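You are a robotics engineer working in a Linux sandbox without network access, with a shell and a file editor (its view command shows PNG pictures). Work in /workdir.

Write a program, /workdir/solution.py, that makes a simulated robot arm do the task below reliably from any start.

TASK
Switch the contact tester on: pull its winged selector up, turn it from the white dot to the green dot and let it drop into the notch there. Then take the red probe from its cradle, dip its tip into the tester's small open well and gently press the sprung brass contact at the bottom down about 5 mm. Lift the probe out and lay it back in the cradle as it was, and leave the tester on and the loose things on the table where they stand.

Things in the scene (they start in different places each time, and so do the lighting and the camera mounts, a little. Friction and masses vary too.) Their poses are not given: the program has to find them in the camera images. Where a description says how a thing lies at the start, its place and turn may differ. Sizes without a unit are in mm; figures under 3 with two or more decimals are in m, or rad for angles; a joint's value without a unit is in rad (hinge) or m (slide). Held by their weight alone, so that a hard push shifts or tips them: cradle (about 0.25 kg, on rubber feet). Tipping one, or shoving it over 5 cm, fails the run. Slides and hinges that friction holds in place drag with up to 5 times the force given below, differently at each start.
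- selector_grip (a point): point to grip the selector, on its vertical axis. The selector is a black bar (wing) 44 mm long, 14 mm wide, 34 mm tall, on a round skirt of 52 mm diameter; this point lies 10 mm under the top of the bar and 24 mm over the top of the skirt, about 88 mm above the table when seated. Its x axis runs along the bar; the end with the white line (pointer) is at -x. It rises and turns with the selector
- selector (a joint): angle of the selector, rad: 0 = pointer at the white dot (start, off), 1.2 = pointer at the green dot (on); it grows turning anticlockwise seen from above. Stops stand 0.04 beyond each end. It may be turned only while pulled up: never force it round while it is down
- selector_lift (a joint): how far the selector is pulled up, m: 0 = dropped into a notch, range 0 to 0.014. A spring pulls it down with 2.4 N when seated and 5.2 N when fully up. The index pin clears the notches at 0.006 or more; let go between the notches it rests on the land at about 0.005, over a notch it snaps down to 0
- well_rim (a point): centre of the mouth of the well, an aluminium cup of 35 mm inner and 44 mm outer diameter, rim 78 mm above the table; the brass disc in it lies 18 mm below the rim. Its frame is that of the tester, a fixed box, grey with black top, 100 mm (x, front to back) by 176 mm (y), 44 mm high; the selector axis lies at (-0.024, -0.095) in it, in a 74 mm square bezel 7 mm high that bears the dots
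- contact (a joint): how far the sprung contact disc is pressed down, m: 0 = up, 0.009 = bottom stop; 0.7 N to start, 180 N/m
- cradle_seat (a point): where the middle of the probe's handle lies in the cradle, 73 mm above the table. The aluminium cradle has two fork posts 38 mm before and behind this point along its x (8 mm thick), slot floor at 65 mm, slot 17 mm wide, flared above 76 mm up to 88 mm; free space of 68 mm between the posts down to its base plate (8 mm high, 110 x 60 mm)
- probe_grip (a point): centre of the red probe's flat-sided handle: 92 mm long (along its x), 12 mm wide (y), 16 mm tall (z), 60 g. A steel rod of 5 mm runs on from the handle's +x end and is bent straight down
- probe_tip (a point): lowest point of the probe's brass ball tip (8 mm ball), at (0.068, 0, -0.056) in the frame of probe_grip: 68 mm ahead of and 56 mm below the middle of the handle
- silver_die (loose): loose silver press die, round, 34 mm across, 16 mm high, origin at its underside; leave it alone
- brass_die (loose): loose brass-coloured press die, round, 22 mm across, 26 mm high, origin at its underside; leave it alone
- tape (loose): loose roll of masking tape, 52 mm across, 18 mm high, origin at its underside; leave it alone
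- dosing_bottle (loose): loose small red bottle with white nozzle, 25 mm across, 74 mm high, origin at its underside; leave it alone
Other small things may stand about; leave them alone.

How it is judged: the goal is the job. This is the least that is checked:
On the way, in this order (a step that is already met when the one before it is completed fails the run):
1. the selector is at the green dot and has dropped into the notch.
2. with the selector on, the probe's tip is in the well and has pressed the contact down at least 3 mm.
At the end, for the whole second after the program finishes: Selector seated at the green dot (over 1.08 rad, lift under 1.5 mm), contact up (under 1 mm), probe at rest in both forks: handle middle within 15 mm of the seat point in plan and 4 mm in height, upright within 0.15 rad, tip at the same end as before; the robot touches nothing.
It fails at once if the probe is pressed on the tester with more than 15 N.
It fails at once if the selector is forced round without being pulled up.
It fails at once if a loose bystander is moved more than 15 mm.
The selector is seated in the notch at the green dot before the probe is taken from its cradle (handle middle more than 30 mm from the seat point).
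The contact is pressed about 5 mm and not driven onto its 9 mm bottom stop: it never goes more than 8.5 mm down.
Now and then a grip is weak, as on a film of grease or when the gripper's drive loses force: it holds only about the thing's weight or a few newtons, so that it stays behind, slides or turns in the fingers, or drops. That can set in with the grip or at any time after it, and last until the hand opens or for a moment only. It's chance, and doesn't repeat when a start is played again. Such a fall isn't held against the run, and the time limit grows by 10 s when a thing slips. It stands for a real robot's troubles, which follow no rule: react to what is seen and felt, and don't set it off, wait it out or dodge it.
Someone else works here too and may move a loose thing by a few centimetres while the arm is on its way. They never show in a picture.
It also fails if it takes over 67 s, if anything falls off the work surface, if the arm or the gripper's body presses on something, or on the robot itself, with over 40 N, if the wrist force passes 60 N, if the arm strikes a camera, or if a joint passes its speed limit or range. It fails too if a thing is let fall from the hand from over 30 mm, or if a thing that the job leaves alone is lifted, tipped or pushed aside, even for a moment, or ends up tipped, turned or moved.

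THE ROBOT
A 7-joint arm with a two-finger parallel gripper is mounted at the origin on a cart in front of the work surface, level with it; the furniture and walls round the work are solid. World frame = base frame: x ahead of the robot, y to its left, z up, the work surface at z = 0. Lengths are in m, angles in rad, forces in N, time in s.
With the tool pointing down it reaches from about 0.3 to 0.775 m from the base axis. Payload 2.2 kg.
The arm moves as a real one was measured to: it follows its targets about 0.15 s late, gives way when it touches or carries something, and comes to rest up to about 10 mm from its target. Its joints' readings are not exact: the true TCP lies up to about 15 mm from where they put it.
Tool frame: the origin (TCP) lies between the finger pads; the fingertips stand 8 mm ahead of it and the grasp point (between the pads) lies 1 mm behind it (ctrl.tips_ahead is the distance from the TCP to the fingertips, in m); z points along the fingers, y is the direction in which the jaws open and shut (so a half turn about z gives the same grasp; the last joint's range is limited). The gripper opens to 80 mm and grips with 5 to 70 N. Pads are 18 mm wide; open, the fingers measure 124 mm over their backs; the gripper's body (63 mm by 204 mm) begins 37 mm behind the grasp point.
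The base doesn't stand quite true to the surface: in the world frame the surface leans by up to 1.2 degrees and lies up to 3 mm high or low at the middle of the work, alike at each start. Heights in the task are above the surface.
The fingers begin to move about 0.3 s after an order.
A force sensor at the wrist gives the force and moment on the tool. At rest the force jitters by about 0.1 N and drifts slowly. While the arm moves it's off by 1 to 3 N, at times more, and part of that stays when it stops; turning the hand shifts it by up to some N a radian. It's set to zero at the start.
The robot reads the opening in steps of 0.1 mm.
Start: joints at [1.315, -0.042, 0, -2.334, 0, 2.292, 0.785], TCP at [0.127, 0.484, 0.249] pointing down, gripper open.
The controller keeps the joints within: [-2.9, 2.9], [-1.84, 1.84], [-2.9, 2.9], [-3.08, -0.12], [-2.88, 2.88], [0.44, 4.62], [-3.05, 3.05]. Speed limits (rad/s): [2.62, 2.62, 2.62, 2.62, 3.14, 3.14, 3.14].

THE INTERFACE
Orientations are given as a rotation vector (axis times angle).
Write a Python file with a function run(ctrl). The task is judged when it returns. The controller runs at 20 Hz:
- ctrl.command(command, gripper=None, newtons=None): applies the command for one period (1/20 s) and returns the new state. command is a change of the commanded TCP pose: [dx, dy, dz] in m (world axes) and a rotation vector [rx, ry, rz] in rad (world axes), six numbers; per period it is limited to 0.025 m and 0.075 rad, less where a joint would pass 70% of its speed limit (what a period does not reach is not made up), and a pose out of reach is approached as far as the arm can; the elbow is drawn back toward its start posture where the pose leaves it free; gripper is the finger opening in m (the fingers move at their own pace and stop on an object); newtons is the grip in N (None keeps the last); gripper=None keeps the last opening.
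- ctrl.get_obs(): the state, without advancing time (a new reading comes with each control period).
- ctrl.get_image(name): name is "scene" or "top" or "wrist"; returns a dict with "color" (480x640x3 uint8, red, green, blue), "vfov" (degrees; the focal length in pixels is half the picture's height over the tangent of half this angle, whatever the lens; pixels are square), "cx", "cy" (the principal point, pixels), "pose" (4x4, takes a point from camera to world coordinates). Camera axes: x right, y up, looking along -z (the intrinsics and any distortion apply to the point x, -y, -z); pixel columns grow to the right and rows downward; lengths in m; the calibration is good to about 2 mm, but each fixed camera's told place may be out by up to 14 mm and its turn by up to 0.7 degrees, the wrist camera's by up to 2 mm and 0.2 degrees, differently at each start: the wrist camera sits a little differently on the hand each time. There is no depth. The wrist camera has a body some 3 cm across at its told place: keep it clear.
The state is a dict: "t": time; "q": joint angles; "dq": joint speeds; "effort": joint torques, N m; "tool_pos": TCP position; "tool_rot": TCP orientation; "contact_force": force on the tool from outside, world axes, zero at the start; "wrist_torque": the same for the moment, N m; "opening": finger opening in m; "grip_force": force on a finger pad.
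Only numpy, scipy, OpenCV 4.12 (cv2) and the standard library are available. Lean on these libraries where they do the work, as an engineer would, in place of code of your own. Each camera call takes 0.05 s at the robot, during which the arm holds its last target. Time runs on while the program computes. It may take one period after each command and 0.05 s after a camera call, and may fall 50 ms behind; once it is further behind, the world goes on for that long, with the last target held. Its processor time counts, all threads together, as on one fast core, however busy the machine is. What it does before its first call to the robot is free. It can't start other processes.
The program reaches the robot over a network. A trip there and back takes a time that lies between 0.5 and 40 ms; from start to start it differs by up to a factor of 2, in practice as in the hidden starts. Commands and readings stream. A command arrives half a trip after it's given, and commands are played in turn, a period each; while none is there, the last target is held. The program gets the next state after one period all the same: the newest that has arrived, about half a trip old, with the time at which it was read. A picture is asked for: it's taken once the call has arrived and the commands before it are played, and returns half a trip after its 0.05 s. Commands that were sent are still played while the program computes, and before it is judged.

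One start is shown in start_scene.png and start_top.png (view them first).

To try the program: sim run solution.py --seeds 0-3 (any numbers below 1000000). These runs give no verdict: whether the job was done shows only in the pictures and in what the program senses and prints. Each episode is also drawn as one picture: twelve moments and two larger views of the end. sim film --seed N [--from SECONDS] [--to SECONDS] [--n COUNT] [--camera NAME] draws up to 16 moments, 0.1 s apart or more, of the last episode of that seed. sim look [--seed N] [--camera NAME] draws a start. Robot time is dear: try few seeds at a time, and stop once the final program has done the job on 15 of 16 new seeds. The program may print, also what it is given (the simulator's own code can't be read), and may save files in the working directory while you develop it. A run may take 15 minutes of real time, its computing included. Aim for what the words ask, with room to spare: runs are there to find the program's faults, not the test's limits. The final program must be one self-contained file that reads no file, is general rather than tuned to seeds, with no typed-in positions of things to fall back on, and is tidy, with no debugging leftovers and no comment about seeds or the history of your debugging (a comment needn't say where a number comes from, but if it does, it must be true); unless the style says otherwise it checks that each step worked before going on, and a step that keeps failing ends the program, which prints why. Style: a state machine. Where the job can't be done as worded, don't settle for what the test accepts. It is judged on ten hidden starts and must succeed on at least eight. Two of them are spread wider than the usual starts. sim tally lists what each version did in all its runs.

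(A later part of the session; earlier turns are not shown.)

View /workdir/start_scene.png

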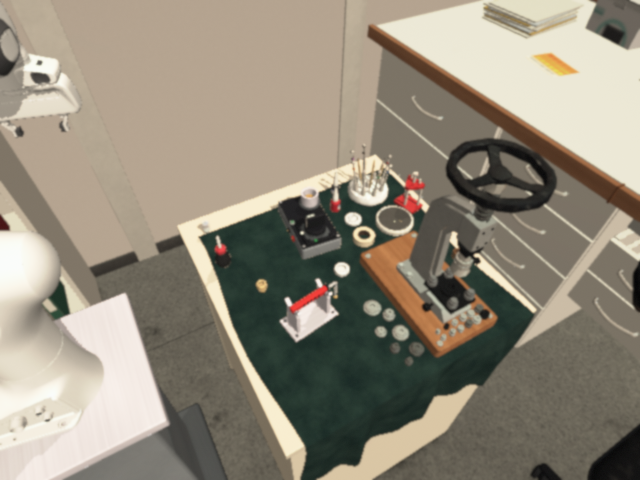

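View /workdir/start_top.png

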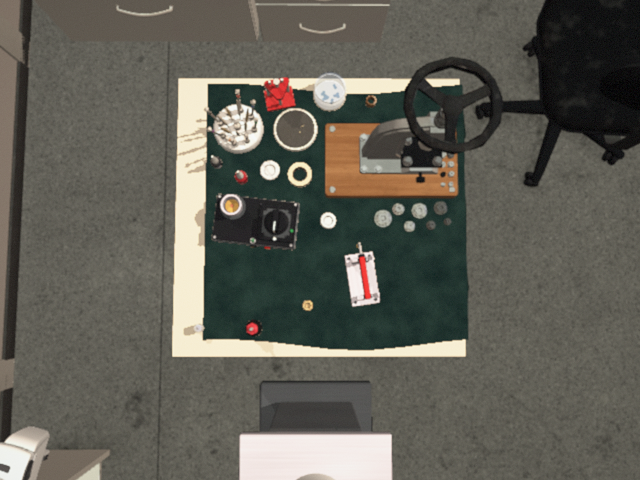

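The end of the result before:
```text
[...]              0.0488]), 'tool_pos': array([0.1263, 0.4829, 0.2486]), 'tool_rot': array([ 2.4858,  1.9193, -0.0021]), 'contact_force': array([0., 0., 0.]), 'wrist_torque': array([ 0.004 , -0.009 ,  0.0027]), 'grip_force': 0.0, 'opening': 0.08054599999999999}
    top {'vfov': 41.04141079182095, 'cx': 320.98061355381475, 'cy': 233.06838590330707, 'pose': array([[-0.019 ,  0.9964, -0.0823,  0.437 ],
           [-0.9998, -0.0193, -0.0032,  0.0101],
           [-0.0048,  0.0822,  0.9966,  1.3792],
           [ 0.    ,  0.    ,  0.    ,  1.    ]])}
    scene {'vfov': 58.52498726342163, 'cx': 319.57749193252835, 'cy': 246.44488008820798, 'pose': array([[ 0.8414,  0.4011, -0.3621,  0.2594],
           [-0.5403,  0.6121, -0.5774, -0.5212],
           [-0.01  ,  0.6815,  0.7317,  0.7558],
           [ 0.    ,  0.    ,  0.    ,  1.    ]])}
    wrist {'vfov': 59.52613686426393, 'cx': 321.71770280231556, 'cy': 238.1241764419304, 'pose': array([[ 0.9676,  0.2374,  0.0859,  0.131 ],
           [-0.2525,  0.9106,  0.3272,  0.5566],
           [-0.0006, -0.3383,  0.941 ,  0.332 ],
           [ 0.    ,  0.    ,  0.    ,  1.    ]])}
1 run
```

```bash
cd /workdir; cat > v.py <<'E'
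import pickle,cv2,numpy as np
D=pickle.load(open('d/p0.pkl','rb'))
def ray(im,u,v):
    f=240/np.tan(np.radians(im['vfov'])/2)
    return im['pose'][:3,3],im['pose'][:3,:3]@np.array([(u-im['cx'])/f,-(v-im['cy'])/f,-1])
a=cv2.resize(D['top']['color'][30:380,150:530,::-1],None,fx=2.5,fy=2.5,interpolation=cv2.INTER_CUBIC)
b=cv2.resize(D['scene']['color'][100:450,180:580,::-1],None,fx=2.5,fy=2.5,interpolation=cv2.INTER_CUBIC)
cv2.imwrite('m.png',np.hstack([a,b]))
E
python3 v.py
```

View /workdir/m.png

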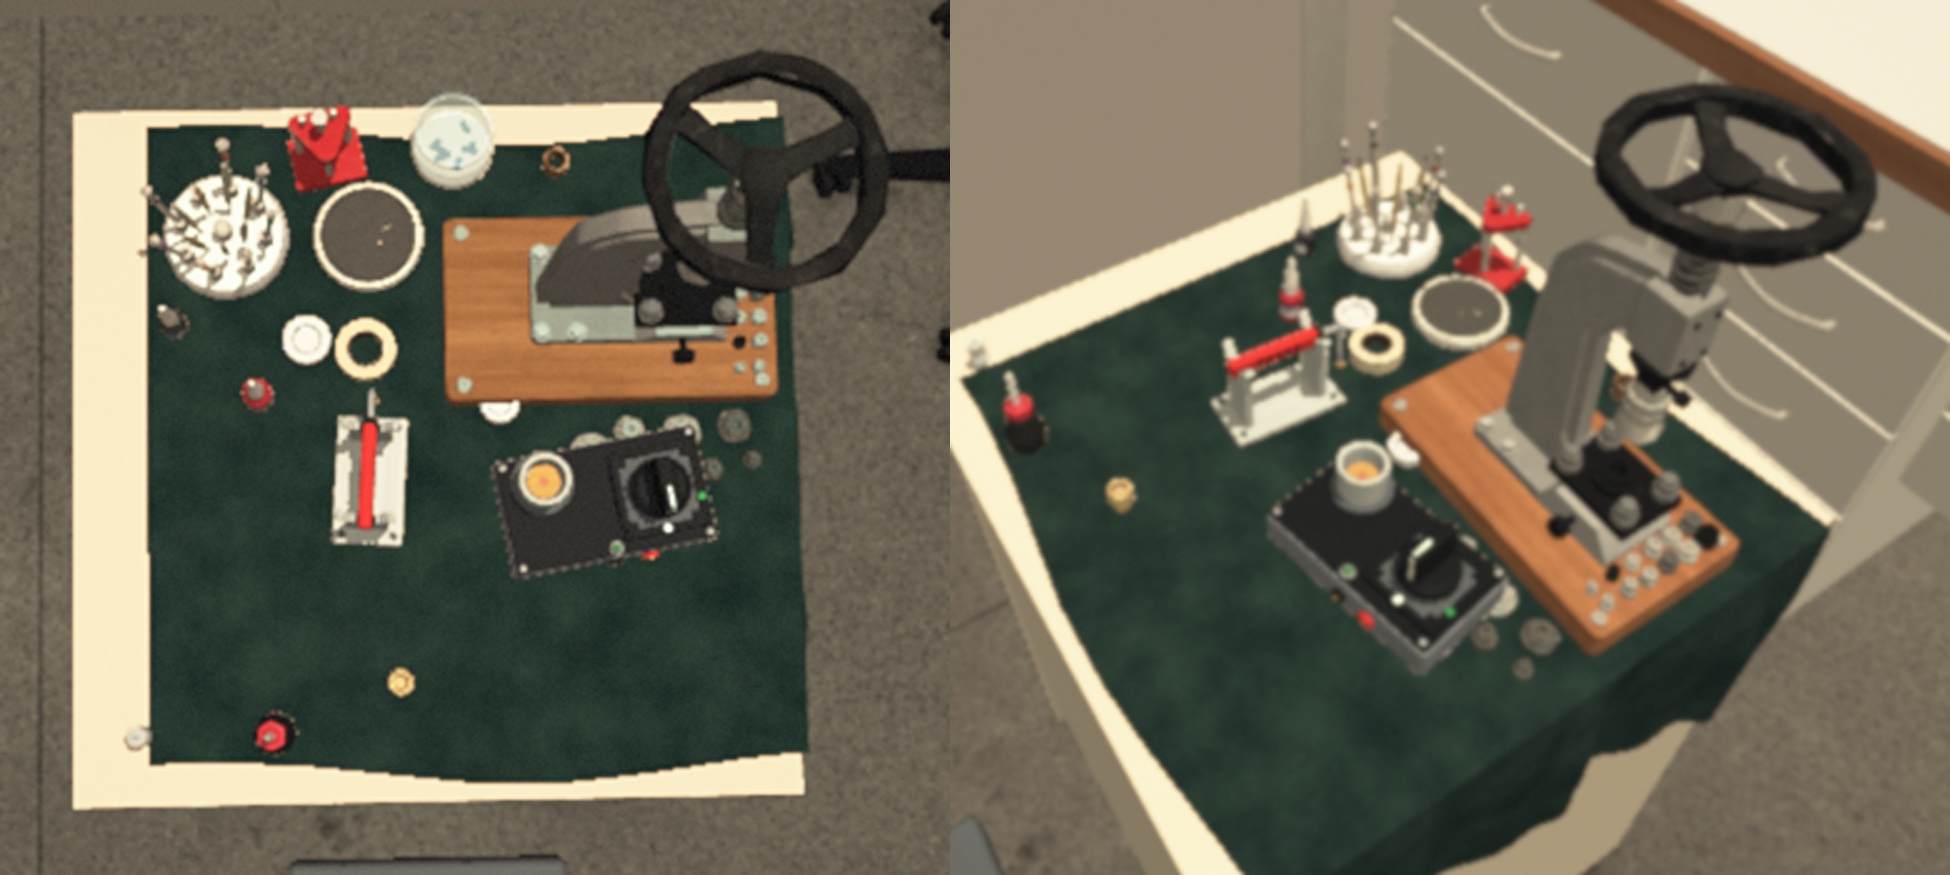

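```bash
cd /workdir; cat >> v.py <<'E'
np.set_printoptions(precision=3,suppress=True)
def tri(p,q):
    o1,d1=ray(D['top'],p[0]/2.5+150,p[1]/2.5+30); o2,d2=ray(D['scene'],(q[0]-950)/2.5+180,q[1]/2.5+100)
    s=np.linalg.lstsq(np.c_[d1,-d2],o2-o1,rcond=None)[0]
    return (o1+s[0]*d1+o2+s[1]*d2)/2, np.linalg.norm(o1+s[0]*d1-o2-s[1]*d2)
def pl(p,z):
    o,d=ray(D['top'],p[0]/2.5+150,p[1]/2.5+30); return o+d*(z-o[2])/d[2]
h=tri((768,175),(1733,165)); print('hub',h, pl((768,290),h[0][2]),pl((645,175),h[0][2]))
print('well',tri((545,478),(1363,460)))
print('white',tri((668,527),(1397,600)))
print('board',tri((464,385),(1399,405)),tri((762,379),(1599,618)))
print('knob',tri((683,355),(1560,525)))
print('post',tri((650,310),(1570,452)))
print('probe',tri((368,472),(1275,350)))
print('bottle',tri((255,385),(1291,258)))
print('drills',tri((222,145),(1373,125)))
print('oil',tri((268,735),(1011,375)))
E
python3 v.py
```

```text
hub (array([ 0.739, -0.217,  0.372]), np.float64(0.023035168183518275)) [ 0.655 -0.206  0.372] [ 0.731 -0.13   0.372]
well (array([ 0.578, -0.088,  0.065]), np.float64(0.022285755942866563))
white (array([ 0.538, -0.193,  0.033]), np.float64(0.022105576827809698))
board (array([ 0.664, -0.025,  0.017]), np.float64(0.02262991276985197)) (array([ 0.664, -0.282,  0.017]), np.float64(0.02398577151621532))
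knob (array([ 0.683, -0.211,  0.04 ]), np.float64(0.024767207927512754))
post (array([ 0.714, -0.179,  0.079]), np.float64(0.024562817815278776))
probe (array([0.586, 0.058, 0.062]), np.float64(0.02075319487409944))
bottle (array([0.66 , 0.15 , 0.068]), np.float64(0.022506924068420833))
drills (array([0.808, 0.177, 0.156]), np.float64(0.037202287968780494))
oil (array([0.373, 0.144, 0.079]), np.float64(0.019137815052631926))
```

```bash
cd /workdir; cat > p1.py <<'E'
import numpy as np, pickle
from scipy.spatial.transform import Rotation as R
def down(y): return R.from_euler('z',y)*R.from_euler('x',np.pi)
def run(ctrl):
    np.set_printoptions(precision=4,suppress=True)
    o=ctrl.get_obs(); S={'p':o['tool_pos'].copy(),'r':R.from_rotvec(o['tool_rot'])}; L=[];I=[]
    def step(p,r,**k):
        o=ctrl.command(np.r_[p-S['p'],(r*S['r'].inv()).as_rotvec()],**k); S['p']=p;S['r']=r
        L.append((o,p,r.as_rotvec())); return o
    def move(p,y,T,hold=0.6,**k):
        p=np.array(p);p0=S['p'];r0=S['r'];w=(down(y)*r0.inv()).as_rotvec();n=int(T*20)
        for i in range(1,n+1):
            s=i/n;s=s**3*(10-15*s+6*s*s);step(p0+s*(p-p0),R.from_rotvec(s*w)*r0,**k)
        for i in range(int(hold*20)): o=step(p,down(y))
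        print(round(o['t'],2),p,'err',(o['tool_pos']-p)*1e3,np.degrees((R.from_rotvec(o['tool_rot'])*down(y).inv()).as_rotvec()),o['contact_force'],o['wrist_torque'],o['opening'])
    def pic(): I.append((ctrl.get_image('wrist'),ctrl.get_obs()))
    move([0.52,-0.13,0.23],0.2,3.0);pic()
    move([0.54,-0.18,0.17],0.2,1);pic()
    move([0.55,-0.18,0.13],0.2,1,gripper=0.04);pic()
    move([0.51,-0.095,0.15],0.2,1);pic()
    move([0.55,0.06,0.2],0,1.3);pic()
    move([0.575,0.06,0.16],0,1);pic()
    move([0.575,0.06,0.12],0,1);pic()
    for i in range(40): step(S['p']+[0,0,0.00025],S['r'])
    for i in range(10): step(S['p'],S['r'])
    for i in range(60): step(S['p']+[0,0,-0.00025],S['r'])
    for i in range(10): step(S['p'],S['r'])
    for i in range(40): step(S['p']+[0.00025,0,0],S['r'])
    for i in range(40): step(S['p']+[0,0.00025,0],S['r'])
    for i in range(10): step(S['p'],S['r'])
    pickle.dump((L,I),open('d/p1.pkl','wb'))
E
sim run p1.py --seeds 1; python3 -c "
import pickle,cv2,numpy as np
L,I=pickle.load(open('d/p1.pkl','rb'))
ims=[i[0]['color'][...,::-1] for i in I];ims+=[ims[0]*0]*2
cv2.imwrite('m.png',np.vstack([np.hstack(ims[i*3:i*3+3]) for i in range(3)]))
import matplotlib"
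```

View /workdir/m.png

```text
seed 1: ran (25.8 s)
  peaks (forces smoothed over 0.04 s; joint_speed as a share of its limit): {'wrist_N': 1.09, 'joint_speed': 0.3}
  printed:
    3.59 [ 0.52 -0.13  0.23] err [-0.5512  1.1278 -1.3622] [-0.7962 -0.9951 -0.2131] [-0.5125  0.2199 -0.2721] [0.0133 0.0231 0.0026] 0.08054599999999999
    5.26 [ 0.54 -0.18  0.17] err [-3.755   2.7411 -0.6468] [-0.108   0.7873 -0.5399] [-0.6753  0.3313 -0.1157] [ 0.0019 -0.0253  0.0022] 0.08054599999999999
    6.93 [ 0.55 -0.18  0.13] err [-4.4486  4.1693  1.0201] [ 0.665  0.556 -0.228] [-0.744   0.1847 -0.049 ] [-0.0287 -0.0009 -0.0052] 0.039964
    8.6 [ 0.51  -0.095  0.15 ] err [ 1.0997  1.9093 -2.915 ] [0.9411 1.0344 0.3261] [-0.6286  0.1844 -0.0459] [-0.0289 -0.0245 -0.001 ] 0.039964
    10.57 [0.55 0.06 0.2 ] err [-0.4701  2.5348 -1.4224] [ 0.9797 -0.9616  0.4584] [-0.5816 -0.0537  0.0326] [-0.0292 -0.0006  0.0024] 0.039964
    12.24 [0.575 0.06  0.16 ] err [-5.3586  1.4808  0.8214] [0.8756 0.8017 0.094 ] [-0.6777 -0.1089  0.1404] [-0.0301 -0.0418 -0.0122] 0.039964
    13.92 [0.575 0.06  0.12 ] err [-4.6667  1.373   0.9439] [0.76   1.0518 0.0451] [-0.5837  0.2283  0.2145] [-0.0186 -0.0396  0.0078] 0.039964
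seed 1 drawn, picture: /workdir/pics/film_2_1.png
1 run
Traceback (most recent call last):
  File "<string>", line 6, in <module>
    import matplotlib
ModuleNotFoundError: No module named 'matplotlib'
```

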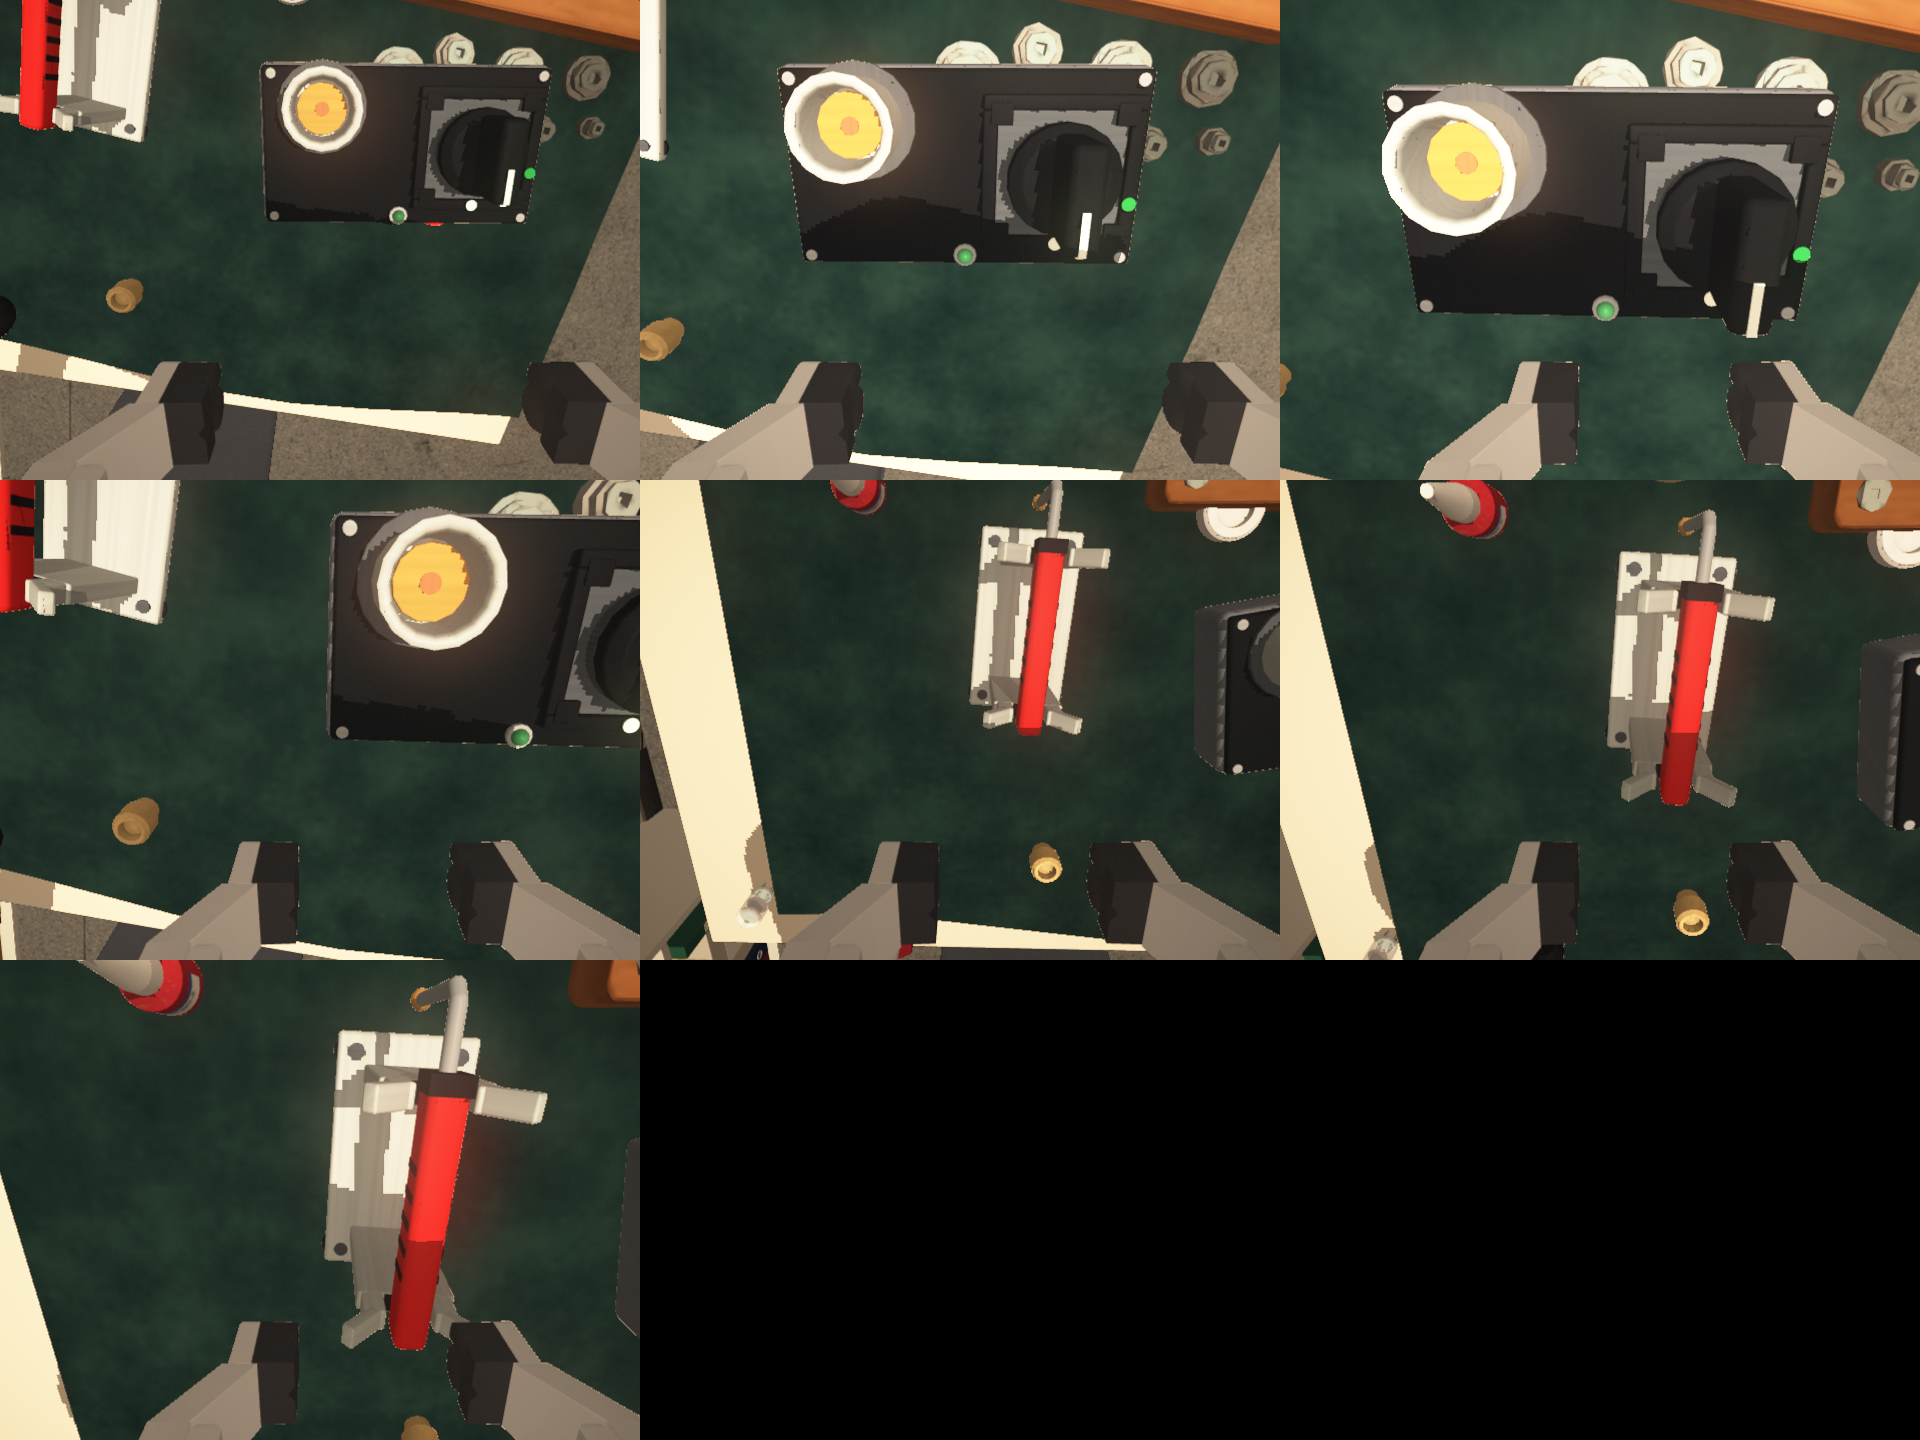

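```bash
cd /workdir; python3 -c "
import pickle,cv2,numpy as np
from scipy.spatial.transform import Rotation as R
np.set_printoptions(precision=2,suppress=True,linewidth=200)
L,I=pickle.load(open('d/p1.pkl','rb'))
for o,p,r in L[-215::4]:
  print('%.2f'%o['t'],p*1e3,(o['tool_pos']-p)*1e3,np.degrees((R.from_rotvec(o['tool_rot'])*R.from_rotvec(r).inv()).as_rotvec()),o['contact_force'],o['wrist_torque']*100)
np.set_printoptions(precision=4)
for im,o in I:
  T=np.eye(4);T[:3,:3]=R.from_rotvec(o['tool_rot']).as_matrix();T[:3,3]=o['tool_pos']
  C=np.linalg.inv(T)@im['pose'];print(C[:3,3],R.from_matrix(C[:3,:3]).as_euler('xyz',degrees=True))
cv2.imwrite('m.png',np.hstack([cv2.resize(I[2][0]['color'][50:370,80:580,::-1],None,fx=2.5,fy=2.5,interpolation=cv2.INTER_CUBIC),cv2.resize(I[6][0]['color'][0:400,300:570,::-1],None,fx=2,fy=2,interpolation=cv2.INTER_CUBIC)]))
"
```

View /workdir/m.png

```text
13.72 [575.  60. 120.] [-4.68  1.41  0.94] [0.78 1.05 0.04] [-0.76 -0.04  0.06] [-3.08 -5.52  0.41]
13.92 [575.  60. 120.] [-4.67  1.37  0.94] [0.76 1.05 0.05] [-0.58  0.23  0.21] [-1.86 -3.96  0.78]
14.18 [575.  60. 121.] [-4.66  1.35 -0.07] [0.74 1.05 0.05] [-0.3   0.02  0.31] [-1.29 -5.31 -0.78]
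14.38 [575.  60. 122.] [-4.59  1.35 -1.03] [0.73 1.03 0.05] [-0.64  0.05  0.14] [-1.94 -5.71 -0.15]
14.58 [575.  60. 123.] [-4.21  1.38 -1.73] [0.72 0.98 0.06] [-0.86  0.32 -0.04] [-2.19 -3.51  0.23]
14.78 [575.  60. 124.] [-3.64  1.43 -2.27] [0.72 0.91 0.06] [-0.47 -0.03  0.11] [-1.82 -4.28 -0.97]
14.98 [575.  60. 125.] [-3.11  1.47 -2.85] [0.71 0.85 0.07] [-0.58  0.18  0.24] [-2.51 -3.82 -0.82]
15.18 [575.  60. 126.] [-2.57  1.52 -3.43] [0.71 0.78 0.07] [-0.67 -0.08 -0.12] [-2.56 -4.08 -0.87]
15.38 [575.  60. 127.] [-2.03  1.57 -3.98] [0.7  0.72 0.07] [-0.38 -0.21  0.06] [-2.78 -3.71  0.59]
15.58 [575.  60. 128.] [-1.49  1.63 -4.55] [0.7  0.65 0.08] [-0.82 -0.3  -0.19] [-1.95 -3.72 -0.84]
15.78 [575.  60. 129.] [-0.95  1.68 -5.11] [0.7  0.59 0.08] [-0.83  0.02 -0.38] [-1.13 -2.55  0.26]
15.98 [575.  60. 130.] [-0.45  1.73 -5.59] [0.7  0.51 0.08] [-0.81 -0.05 -0.03] [-1.96 -3.14 -0.45]
16.18 [575.  60. 130.] [-0.12  1.76 -4.75] [0.7  0.43 0.08] [-0.9   0.18  0.04] [-2.49 -3.53 -0.45]
16.38 [575.  60. 130.] [-0.08  1.74 -4.63] [0.69 0.42 0.09] [-0.72 -0.04 -0.04] [-2.92 -2.4   0.2 ]
16.58 [575.   60.  129.5] [-0.06  1.73 -4.1 ] [0.68 0.41 0.09] [-0.8  -0.07 -0.06] [-2.01 -2.9  -0.09]
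16.78 [575.   60.  128.5] [-0.08  1.7  -3.13] [0.68 0.42 0.09] [-0.96 -0.06 -0.07] [-3.04 -3.18 -0.08]
16.98 [575.   60.  127.5] [-0.09  1.69 -2.14] [0.67 0.41 0.09] [-0.8  -0.11  0.06] [-2.18 -2.43 -0.4 ]
17.18 [575.   60.  126.5] [-0.07  1.66 -1.13] [0.66 0.41 0.09] [-0.98 -0.01 -0.02] [-2.23 -2.79  0.56]
17.38 [575.   60.  125.5] [-0.08  1.64 -0.14] [0.66 0.41 0.09] [-0.81  0.18 -0.16] [-2.93 -2.52  0.74]
17.58 [575.   60.  124.5] [-0.23  1.61  0.73] [0.65 0.43 0.09] [-0.68  0.03 -0.04] [-1.84 -3.44 -0.8 ]
17.78 [575.   60.  123.5] [-0.82  1.52  1.25] [0.64 0.5  0.09] [-0.63  0.21 -0.01] [-2.29 -3.22 -0.02]
17.98 [575.   60.  122.5] [-1.34  1.45  1.83] [0.63 0.57 0.09] [-0.69  0.16 -0.08] [-2.41 -4.19  0.28]
18.18 [575.   60.  121.5] [-1.87  1.37  2.39] [0.62 0.63 0.09] [-0.65  0.13  0.22] [-1.63 -3.2  -0.22]
18.38 [575.   60.  120.5] [-2.37  1.31  2.9 ] [0.61 0.7  0.09] [-0.65  0.15  0.21] [-1.66 -2.75  0.55]
18.58 [575.   60.  119.5] [-2.73  1.25  2.97] [0.59 0.79 0.08] [-0.73  0.06  0.04] [-1.82 -4.23 -0.42]
18.78 [575.   60.  118.5] [-3.09  1.21  2.96] [0.58 0.89 0.08] [-0.94  0.18  0.25] [-1.85 -3.49 -0.69]
18.98 [575.   60.  117.5] [-3.43  1.17  3.06] [0.57 0.98 0.08] [-0.74  0.03  0.01] [-2.33 -5.83 -0.9 ]
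19.18 [575.   60.  116.5] [-3.77  1.13  3.13] [0.56 1.07 0.08] [-0.9  -0.33  0.08] [-1.41 -4.36  0.53]
19.38 [575.   60.  115.5] [-3.9   1.1   3.18] [0.56 1.11 0.08] [-0.38 -0.12  0.08] [-2.19 -4.5  -0.18]
19.58 [575.  60. 115.] [-3.91  1.11  2.67] [0.56 1.11 0.08] [-0.51 -0.2   0.01] [-1.74 -4.19 -1.19]
19.78 [575.  60. 115.] [-3.9   1.09  2.16] [0.56 1.11 0.08] [-0.64 -0.23  0.15] [-1.83 -5.71 -1.33]
19.98 [575.  60. 115.] [-3.87  1.11  2.19] [0.56 1.1  0.08] [-0.66  0.02  0.1 ] [-2.01 -4.78 -0.62]
20.18 [576.  60. 115.] [-4.83  1.09  2.2 ] [0.55 1.09 0.08] [-0.68 -0.15 -0.  ] [-3.12 -4.33  0.13]
20.38 [577.  60. 115.] [-5.67  1.    2.26] [0.55 1.05 0.07] [-0.4  -0.1   0.16] [-1.91 -4.16 -0.36]
20.58 [578.  60. 115.] [-6.49  0.93  2.33] [0.56 1.   0.06] [-0.83 -0.21  0.01] [-2.38 -3.95 -0.93]
20.78 [579.  60. 115.] [-7.3   0.84  2.39] [0.56 0.96 0.05] [-0.69 -0.31  0.14] [-3.77 -4.97  0.12]
20.98 [580.  60. 115.] [-7.48  0.84  2.57] [0.56 0.89 0.04] [-0.64 -0.11  0.04] [-2.78 -4.25 -0.64]
21.18 [581.  60. 115.] [-7.35  0.87  2.5 ] [0.57 0.83 0.04] [-0.75 -0.13 -0.35] [-1.3  -4.03 -0.44]
21.38 [582.  60. 115.] [-7.2   0.92  2.43] [0.57 0.77 0.03] [-0.63 -0.24 -0.03] [-1.27 -3.2   0.51]
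21.58 [583.  60. 115.] [-7.07  0.93  2.4 ] [0.58 0.71 0.02] [-0.68 -0.01  0.06] [-2.29 -2.63  0.24]
21.78 [584.  60. 115.] [-6.98  0.97  2.35] [0.58 0.65 0.01] [-0.59  0.09  0.02] [-1.5  -3.62 -0.18]
21.98 [585.  60. 115.] [-6.84  1.01  2.31] [0.59 0.58 0.  ] [-0.88 -0.03  0.14] [-2.89 -3.35 -0.15]
22.18 [585.  61. 115.] [-5.87  0.11  2.24] [0.6  0.53 0.  ] [-0.63  0.19  0.07] [-2.85 -4.18  0.12]
22.38 [585.  62. 115.] [-5.72  0.01  2.1 ] [0.6  0.52 0.09] [-0.72 -0.18  0.1 ] [-1.48 -3.6  -0.57]
22.58 [585.  63. 115.] [-5.73  0.05  2.16] [0.6  0.51 0.19] [-0.36  0.13  0.32] [-0.61 -4.51 -0.63]
22.78 [585.  64. 115.] [-5.72 -0.08  2.17] [0.6  0.51 0.28] [-0.65  0.13  0.31] [-2.32 -3.62 -0.28]
22.98 [585.  65. 115.] [-5.7  -0.14  2.16] [0.6  0.5  0.37] [-0.42  0.07  0.45] [-2.4  -3.48  0.8 ]
23.18 [585.  66. 115.] [-5.68 -0.22  2.14] [0.6  0.5  0.46] [-0.52  0.04  0.2 ] [-1.63 -3.63  0.34]
23.38 [585.  67. 115.] [-5.66 -0.29  2.15] [0.6  0.49 0.53] [-0.6   0.09  0.36] [-1.22 -3.02 -0.72]
23.58 [585.  68. 115.] [-5.64 -0.3   2.14] [0.6  0.48 0.55] [-0.95  0.18  0.19] [-1.25 -3.09 -0.21]
23.78 [585.  69. 115.] [-5.64 -0.31  2.13] [0.6  0.48 0.55] [-0.45  0.03  0.17] [-1.78 -3.57 -1.5 ]
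23.98 [585.  70. 115.] [-5.62 -0.34  2.12] [0.6  0.47 0.55] [-0.38  0.38  0.13] [-1.79 -3.31 -1.04]
24.18 [585.  70. 115.] [-5.6   0.51  2.13] [0.6  0.46 0.55] [-0.69  0.05  0.25] [-0.11 -2.55 -0.03]
24.38 [585.  70. 115.] [-5.58  0.57  2.12] [0.6  0.46 0.54] [-0.65  0.04 -0.11] [-2.33 -3.   -0.44]
[ 0.0723 -0.0141 -0.0836] [160.3105   0.0012  89.9662]
[ 0.0723 -0.0141 -0.0836] [160.2906   0.0274  89.9634]
[ 0.0723 -0.0141 -0.0836] [160.3187  -0.0249  90.0034]
[ 0.0723 -0.0141 -0.0836] [160.3224  -0.0377  89.9672]
[ 0.0723 -0.0141 -0.0836] [160.3221  -0.0329  89.9625]
[ 0.0723 -0.0141 -0.0836] [160.3216  -0.0392  89.9673]
[ 0.0723 -0.0141 -0.0836] [160.3199  -0.0366  89.9686]
```

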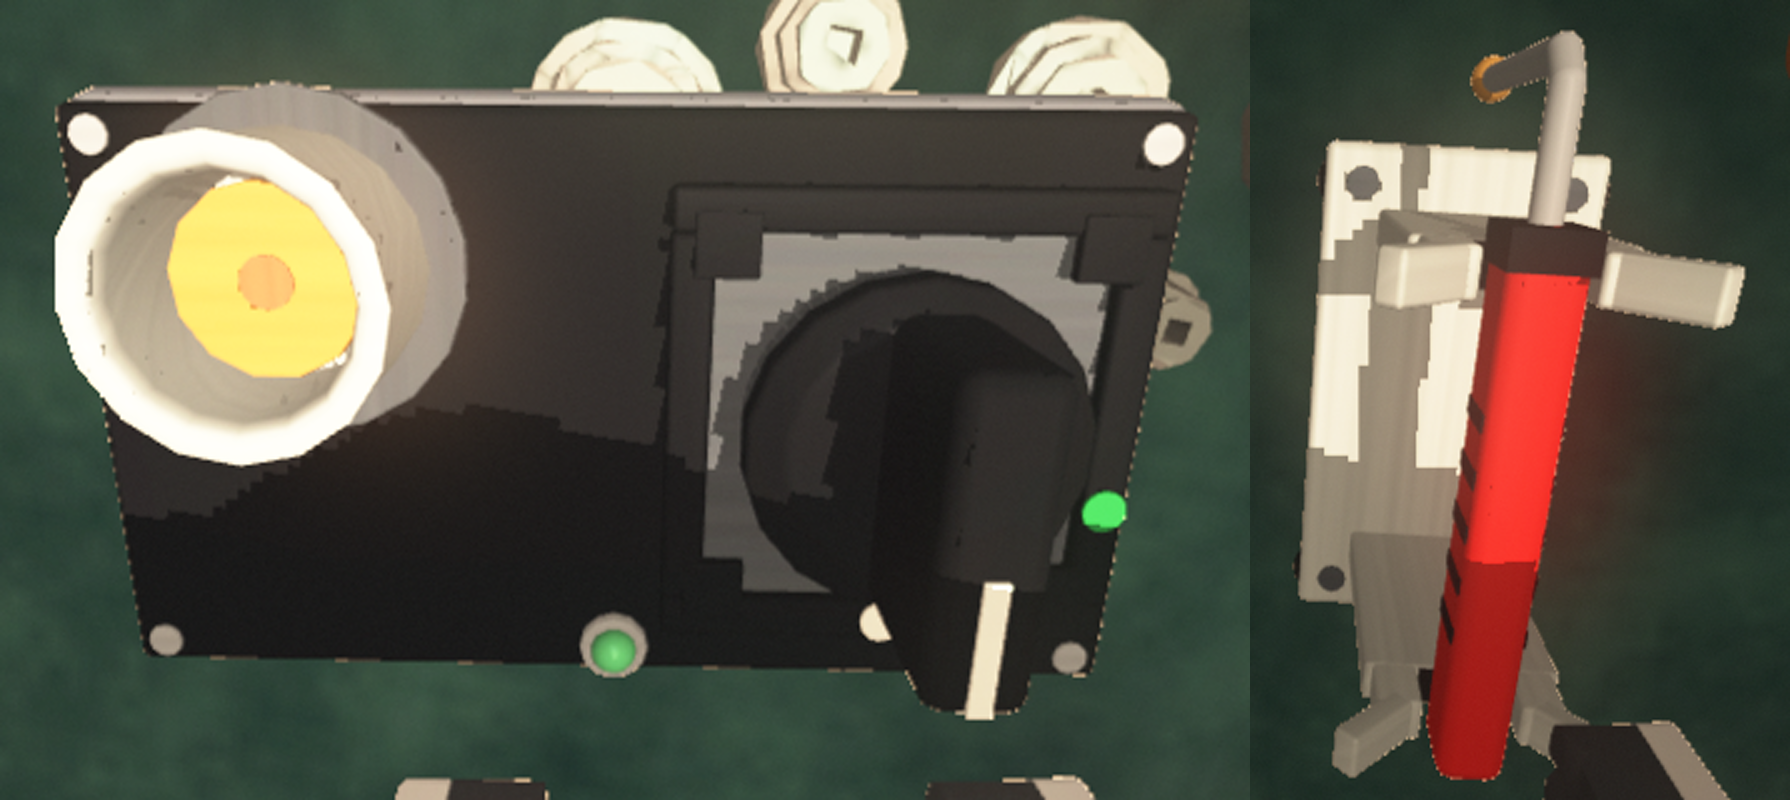

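```bash
cd /workdir; cat > k.py <<'E'
import pickle,cv2,numpy as np
from scipy.spatial.transform import Rotation as R
np.set_printoptions(precision=2,suppress=True,linewidth=200)
DH=[(0,.333,0),(0,0,-np.pi/2),(0,.316,np.pi/2),(.0825,0,np.pi/2),(-.0825,.384,-np.pi/2),(0,0,np.pi/2),(.088,0,np.pi/2)]
def fk(q):
    T=np.eye(4);F=[]
    for (a,d,al),t in zip(DH,q):
        ca,sa,c,s=np.cos(al),np.sin(al),np.cos(t),np.sin(t)
        T=T@np.array([[c,-s,0,a],[s*ca,c*ca,-sa,-sa*d],[s*sa,c*sa,ca,ca*d],[0,0,0,1]]);F.append(T)
    return F
def jac(q,p): return np.array([np.r_[np.cross(T[:3,2],p-T[:3,3]),T[:3,2]] for T in fk(q)]).T
if __name__=='__main__':
  L,I=pickle.load(open('d/p1.pkl','rb'))
  for o,p,r in L[::100]:
    T=fk(o['q'])[-1];print(T[:3,:3].T@(o['tool_pos']-T[:3,3])*1e3,np.degrees((R.from_matrix(T[:3,:3]).inv()*R.from_rotvec(o['tool_rot'])).as_rotvec()))
  for o,p,r in L[::5]:
    e=np.r_[p-o['tool_pos'],(R.from_rotvec(r)*R.from_rotvec(o['tool_rot']).inv()).as_rotvec()]
    print('%.2f'%o['t'],np.linalg.pinv(jac(o['q'],o['tool_pos']))@e*1e3,o['dq']*1e3,o['q'][2].round(4))
E
python3 k.py
```

```text
[ -0.   -0.  211.2] [  0.  -0. -45.]
[ -0.   -0.  211.2] [  0.  -0. -45.]
[ -0.   -0.  211.2] [  0.  -0. -45.]
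[ -0.   -0.  211.2] [  0.  -0. -45.]
[ -0.   -0.  211.2] [  0.  -0. -45.]
0.04 [-0.02 -0.05 -0.02 -0.07 -0.01  0.02 -0.  ] [-0.74 -1.   -0.54  0.21 -0.77  0.67  0.1 ] 0.0001
0.29 [ -4.6  -11.53  -4.57 -14.19  -0.26   2.82   0.56] [-0.   -1.83 -2.31 -5.47  0.41 -0.38 -0.02] 0.0001
0.54 [-17.17 -59.68 -16.93 -64.44  -2.57  14.82   2.78] [ -74.7   -40.48  -78.83 -107.65   -1.04    0.86   -0.67] -0.0094
0.79 [ -33.3  -110.78  -30.91 -118.75  -15.17   32.52    4.28] [-189.04 -312.69 -163.3  -356.1    -0.46   -0.78    1.23] -0.0392
1.04 [ -59.26 -135.63  -47.75 -139.77  -37.86   40.4    -0.26] [-370.94 -467.65 -278.19 -498.47 -143.09   -1.76  -49.22] -0.0942
1.29 [ -94.58 -127.95  -64.77 -116.62  -63.51   30.87   -9.56] [-613.27 -462.43 -388.58 -434.06 -271.38   -2.15 -159.64] -0.178
1.54 [-115.19  -63.58  -80.32  -48.85  -71.64   22.2   -29.27] [-788.51 -228.38 -455.43 -156.96 -302.29   -1.19 -299.49] -0.2847
1.79 [-86.98  47.19 -89.31  41.88 -40.54  29.96 -45.33] [-704.83   39.71 -451.85  113.34 -127.82   92.89 -371.26] -0.3986
2.04 [-26.26 142.25 -88.18 109.83  29.47  26.63 -55.99] [-446.05  497.63 -366.15  466.09    3.91  114.79 -317.16] -0.5026
2.29 [ -2.42 144.55 -64.14 118.67  90.76   6.23 -69.76] [-317.77  674.73 -153.61  586.04  425.19   17.07 -355.83] -0.5689
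2.54 [-13.14  99.05 -24.56  90.09  84.29 -16.6  -58.02] [-279.42  516.47    0.19  457.81  352.7    -0.29 -225.26] -0.5822
2.79 [-11.18  45.29  -2.52  50.76  52.06 -31.09 -37.74] [-243.63  240.74  143.49  226.66  142.54   -0.04  -56.41] -0.569
3.04 [ -6.8   14.98   1.45  24.9   31.6  -33.09 -30.23] [-192.05   37.57  186.16   40.87    3.97   -0.07    1.28] -0.5252
3.29 [ -5.84  11.29   0.66  21.86  24.59 -32.92 -25.22] [-169.18    1.06  171.22    3.56   -0.88   -1.17    0.68] -0.4805
3.54 [ -4.95   9.39   0.05  20.78  18.52 -32.81 -20.83] [-155.07    1.62  155.2     2.86   -0.59    0.68    0.38] -0.4398
3.86 [ -7.61  19.16  -1.76  23.26  19.43 -25.81 -26.11] [-107.65   -0.06  104.09   -1.02   -0.01    0.83    0.12] -0.3993
4.11 [-22.71  75.72  -4.61  43.54  52.16  14.95 -70.98] [-204.78  152.31   94.43   51.37    1.4    -0.2  -103.49] -0.3725
4.36 [-30.05  87.45   6.12  52.27  63.77  36.7  -77.78] [-258.85  393.68  112.29  169.84  149.99  176.01 -240.5 ] -0.3483
4.61 [-18.99  30.75  11.58  28.65  38.95  13.2  -44.88] [-191.8   233.31  133.13  148.1    49.49   66.52  -94.1 ] -0.3166
4.86 [-11.89   7.55   8.16   9.7   24.59   9.96 -30.41] [-96.64  -1.49 105.49  24.4   -0.88  -0.39  -0.56] -0.2858
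5.11 [ -9.06   5.97   4.92   7.34  15.47  10.41 -24.11] [-93.65  -0.16  91.32   2.31   1.81  -0.14  -0.76] -0.2617
5.43 [ -5.49   5.13   1.91   5.98   5.36  11.53 -17.09] [-55.32  -0.68  52.18   3.     1.85   0.09  -0.28] -0.2343
5.68 [ -5.5   26.43   3.17  10.47   6.62  28.7  -16.58] [-77.82   5.32  83.07  -0.32   0.13   4.3   -0.06] -0.218
5.93 [ -6.86  49.56   5.69  21.61  11.09  41.22 -16.96] [-79.56 160.74  96.41  -0.94  -1.55 160.01  -1.44] -0.195
6.18 [ -7.33  32.99   4.49  24.11   9.21  22.99 -13.88] [-69.71 161.48  81.1   60.84  -0.48 106.3   -0.25] -0.1721
6.43 [-4.31 12.4   0.8  13.33  1.92 12.83 -8.71] [-57.32  15.39  56.25  24.28  -1.37  -0.89  -0.53] -0.1552
6.68 [-1.36 11.51 -1.79 10.74 -4.33 13.12 -4.47] [-48.1    0.11  49.02   0.96  -0.85  -0.4   -0.14] -0.1424
6.93 [ 0.49 10.98 -3.57 10.42 -7.6  13.39 -0.39] [-45.36  -0.4   43.64   1.95 -20.82  -0.19   0.6 ] -0.1308
7.25 [ 12.39  -9.39  -3.19 -15.36 -12.1   19.57  18.37] [-21.77  -0.52  42.4   -0.45 -17.77   1.02  -0.32] -0.1192
7.50 [ 38.84 -79.47  -3.09 -97.93 -24.57  40.99  58.4 ] [   8.56 -110.69  169.13 -179.37  -71.21    7.84  204.89] -0.095
7.75 [ 32.79 -83.6   -2.93 -99.13 -27.86  46.03  59.77] [ 166.   -363.88  100.17 -389.4   -76.14   30.31  303.79] -0.0611
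8.00 [  8.33 -28.27  -7.21 -36.72 -21.66  34.5   27.13] [  36.08 -170.68   24.88 -193.77  -34.45   43.85  104.32] -0.0452
8.25 [  5.49 -14.67  -6.85 -18.42 -19.98  25.58  20.7 ] [-1.85 -0.87 -2.23 -7.37 -4.07 13.34  4.88] -0.0439
8.50 [  5.26 -14.66  -6.66 -18.13 -19.35  24.55  19.83] [ 0.18  0.39  1.2  -0.19 -4.39  0.13  2.45] -0.0439
8.82 [  7.81 -15.72  -5.31 -17.5  -18.78  22.93  25.68] [ 1.08  1.48  0.78 -0.52 -3.79 -0.47  3.51] -0.0439
9.07 [ 35.13 -27.19   4.74  -8.79 -23.8    2.39  91.51] [ 15.   -27.38 125.4   -0.36 -17.5   -0.68 230.34] -0.033
9.32 [ 54.86 -25.71   9.99  17.97 -33.39 -44.62 155.69] [267.1  -76.54 153.89  70.64 -33.14   0.54 642.77] 0.0027
9.57 [ 44.16  -7.72   5.58  41.38 -34.2  -69.53 145.74] [ 288.85  -22.18  119.03  204.25  -37.58 -206.81  704.11] 0.038
9.82 [ 18.81   3.29  -2.89  31.49 -26.64 -50.64  77.19] [ 163.09   -0.74   33.58  148.03  -24.61 -155.5   406.8 ] 0.0577
10.07 [  4.63   4.77  -6.22  16.79 -21.76 -31.88  27.87] [ -0.91   0.59  -2.07  10.83   1.82 -24.48  53.5 ] 0.0592
10.32 [  4.19   4.82  -5.75  16.62 -21.79 -30.14  22.91] [-0.19 -0.25 -0.59  0.36 -0.57 -0.48  3.91] 0.0592
10.57 [  4.19   4.83  -5.7   16.61 -21.79 -30.11  22.67] [-0.15  0.08 -1.02 -0.75 -0.95  0.36 -0.42] 0.0592
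10.89 [  4.5   18.69  -5.78  23.56 -22.7  -23.17  22.72] [-0.51  0.14 -2.75  1.56  0.45  1.11  0.2 ] 0.0585
11.14 [  5.32  59.95  -6.9   46.46 -25.7    2.72  22.54] [  9.3  143.03 -16.87  72.81   0.69  -0.69  -0.01] 0.0561
11.39 [  7.37  56.26  -8.3   43.24 -26.46  22.19  21.04] [ 11.96 268.6  -21.73 167.21  -1.54  56.11   0.23] 0.051
11.64 [  8.61  17.79  -8.61  18.6  -24.45  13.48  19.69] [ 12.83 115.47 -12.24  89.11   0.61  17.28   0.09] 0.0466
11.89 [  8.2    9.6   -8.49   9.4  -23.18  12.99  18.79] [ 9.7   0.82 -9.18  8.48 -0.03 -0.06 -0.15] 0.044
12.14 [  7.85   9.57  -8.18   9.12 -22.2   12.98  18.14] [ 8.04 -0.63 -8.65 -0.23 -0.1  -1.83  0.23] 0.0416
12.47 [  7.53  11.52  -7.9    8.79 -21.3   15.28  17.49] [ 5.92 -1.77 -4.57 -1.5   0.51 -0.78 -0.52] 0.0392
12.72 [  7.73  30.03  -8.05   5.29 -21.33  39.65  17.24] [ 8.98 52.92 -7.93 -0.27  0.34 29.11  0.4 ] 0.0374
12.97 [  8.72  34.1   -9.1    2.66 -21.38  50.63  17.15] [  8.68 171.62  -8.81   0.9    0.84 157.04   0.64] 0.0351
13.22 [  9.63  15.42 -10.09   3.24 -20.74  32.27  16.91] [  6.71 101.16  -6.81   0.53  -0.14 106.33   0.3 ] 0.0329
13.47 [  9.54   6.76 -10.12   3.41 -19.95  21.08  16.51] [ 4.66  3.21 -4.16  0.48 -0.12 13.43 -1.05] 0.0314
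13.72 [  9.27   6.76  -9.91   3.43 -19.41  20.42  16.14] [ 5.21  0.57 -4.81  0.7   0.57 -0.71  0.87] 0.0303
14.03 [  8.96   6.23  -9.58   3.41 -18.73  19.9   15.69] [ 5.25 -0.8  -1.8   0.02  0.25  1.21  1.47] 0.0289
14.28 [  8.76   3.69  -9.4    3.43 -18.32  17.16  15.44] [ 3.59  0.13 -3.43 -1.26  0.09  1.62 -0.83] 0.0282
14.53 [  8.52   1.13  -9.2    2.89 -17.86  14.51  15.17] [ 2.41 -1.63 -2.76  6.5   0.53 -0.62  0.48] 0.0274
14.78 [  8.3   -1.39  -9.02   1.38 -17.46  11.98  14.91] [ 4.53  0.22 -2.79  5.76 -0.66 -1.68  0.58] 0.0267
15.03 [  8.1   -3.92  -8.84  -0.   -17.07   9.41  14.67] [ 3.33 -1.32 -2.83  5.45  0.34 -0.67 -1.2 ] 0.026
15.28 [  7.9   -6.44  -8.68  -1.39 -16.71   6.88  14.45] [ 3.18  2.04 -2.47  6.55  1.31 -0.36  0.63] 0.0254
15.53 [  7.72  -8.97  -8.54  -2.81 -16.38   4.33  14.24] [ 1.19  0.36 -1.94  4.79  0.77  1.39  0.93] 0.0249
15.78 [  7.57 -11.48  -8.42  -4.2  -16.11   1.77  14.05] [ 2.67  0.7  -2.63  6.87  0.93 -1.48  0.72] 0.0244
16.03 [  7.43 -12.89  -8.29  -5.17 -15.85  -0.28  13.91] [ 1.39 -6.52 -1.44  0.18 -1.07 -0.49  0.15] 0.024
16.28 [  7.31 -11.55  -8.21  -5.17 -15.68  -0.29  13.78] [ 2.01 -0.35 -1.35 -0.44  0.18  0.54  0.54] 0.0235
16.53 [  7.23 -11.04  -8.12  -5.16 -15.49   0.23  13.65] [ 0.77 -1.46 -0.17 -0.75 -0.05 -0.87  0.6 ] 0.0231
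16.78 [  7.18  -8.52  -8.05  -5.18 -15.33   2.78  13.52] [ 0.56 -0.43 -0.35  0.95  0.3  -0.19  0.53] 0.0227
17.03 [  7.14  -6.    -7.98  -5.24 -15.21   5.33  13.4 ] [ 1.46 -0.69 -0.49 -0.33 -1.47 -0.17  1.08] 0.0223
17.28 [  7.09  -3.49  -7.94  -5.28 -15.08   7.89  13.3 ] [ 1.95 -0.05 -1.53  0.66  0.2  -0.98  0.37] 0.0219
17.53 [  7.06  -0.96  -7.88  -5.19 -14.97  10.44  13.18] [ 0.84  0.04 -0.94 -3.63  0.15  0.94 -0.67] 0.0216
17.78 [  7.04   1.55  -7.83  -3.74 -14.87  13.01  13.11] [ 0.63  0.15 -2.25 -4.86  1.5   0.94 -0.73] 0.0213
18.03 [  7.03   4.09  -7.8   -2.38 -14.8   15.58  13.03] [ 1.56  0.48 -1.26 -5.73  0.55  0.59  1.1 ] 0.0211
18.28 [  7.03   6.61  -7.75  -0.98 -14.73  18.13  12.97] [ 1.2   0.52 -1.57 -4.85  0.43  0.73  2.55] 0.0208
18.53 [  7.03   7.87  -7.73  -0.48 -14.66  20.68  12.87] [ 0.12  9.01 -0.43  1.1   0.07 -0.47  1.18] 0.0206
18.78 [  7.05   8.16  -7.72  -0.49 -14.54  23.2   12.83] [ 1.36  8.08 -0.06  1.02  0.6   0.02 -0.32] 0.0204
19.03 [  7.08   8.75  -7.7   -0.47 -14.48  25.75  12.76] [ 0.92  9.41 -0.64  0.91 -1.41  0.34 -0.18] 0.0202
19.28 [  7.09   9.22  -7.71  -0.43 -14.42  27.9   12.7 ] [ 0.18  9.81 -1.31 -1.35 -1.27  6.44 -0.95] 0.0201
19.53 [  7.13   8.79  -7.76  -0.37 -14.39  27.57  12.68] [ 0.26 10.82 -1.07 -1.12 -0.99 10.74 -0.51] 0.02
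19.78 [  7.15   7.26  -7.76  -0.34 -14.31  25.91  12.65] [ 0.8  -0.79 -0.31  2.28 -0.01  0.93  0.74] 0.0198
20.03 [  7.09   7.86  -7.76   0.63 -14.27  25.38  12.59] [ 1.33 -0.62 -0.14  0.26  0.87  0.11  0.33] 0.0198
20.28 [  7.    10.69  -7.79   5.39 -14.29  22.95  12.38] [ 0.21 -0.43 -0.37  0.18  0.3   5.54 -0.64] 0.0196
20.53 [  6.99  13.54  -7.76  10.14 -14.3   20.03  12.19] [ 0.24  0.18 -1.48  1.05 -0.69  3.83 -0.33] 0.0194
20.78 [  6.94  16.35  -7.74  14.84 -14.31  17.26  11.97] [ 0.25  1.2  -0.47  2.57 -0.43  2.5   0.53] 0.0192
21.03 [  6.87  17.52  -7.74  16.57 -14.27  15.27  11.73] [-0.18 11.97 -0.54 17.82 -0.09  0.62  0.3 ] 0.0191
21.28 [  6.82  17.26  -7.74  17.02 -14.22  13.27  11.49] [-0.23 11.23 -1.26 15.08 -0.44  0.61 -0.04] 0.0189
21.53 [  6.78  17.23  -7.73  17.54 -14.17  11.3   11.24] [-0.29 11.66 -1.84 16.36 -0.11  0.83 -0.45] 0.0187
21.78 [  6.72  17.22  -7.73  18.16 -14.12   9.33  11.01] [ 0.1  12.16 -0.98 18.84  0.29  0.38  0.87] 0.0186
22.03 [  7.04  16.68  -7.62  17.85 -14.14   7.69  11.26] [-0.31 10.72 -0.34 15.79 -0.43  0.2   0.34] 0.0184
22.28 [  8.33  14.84  -7.42  15.53 -14.2    7.48  13.43] [ 6.33  3.76  0.35  2.61  0.3   0.56 -0.8 ] 0.0184
22.53 [  8.57  14.89  -7.86  15.62 -13.91   7.27  15.33] [ 8.42  0.43 -0.32  0.17  0.43  0.52 -0.31] 0.0184
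22.78 [  9.08  15.    -8.14  15.78 -13.71   7.1   17.33] [ 8.45  2.71 -0.89  1.3  -1.    0.92  0.83] 0.0184
23.03 [  9.52  14.97  -8.45  15.8  -13.51   6.89  19.26] [ 8.86  1.89  0.73  1.12 -0.17  0.32 -0.92] 0.0184
23.28 [  9.98  14.95  -8.76  15.86 -13.28   6.7   21.24] [ 6.07 -0.12 -0.55  2.06 -0.64 -0.67  0.35] 0.0183
23.53 [ 10.17  14.94  -8.88  15.94 -13.19   6.46  22.01] [ 8.05  2.78 -0.29  1.44  1.22 -0.9   6.36] 0.0183
23.78 [ 10.18  14.94  -8.91  16.02 -13.19   6.24  22.07] [7.36 1.89 1.09 3.38 0.28 0.57 8.56] 0.0184
24.03 [  9.88  14.9   -8.98  15.98 -13.15   6.03  21.6 ] [8.09 2.27 0.93 2.07 1.73 0.18 8.1 ] 0.0183
24.28 [  8.97  14.65  -9.21  15.66 -13.01   6.02  20.33] [ 0.61  0.83 -0.78  0.63  0.01 -0.66  0.78] 0.0184
```

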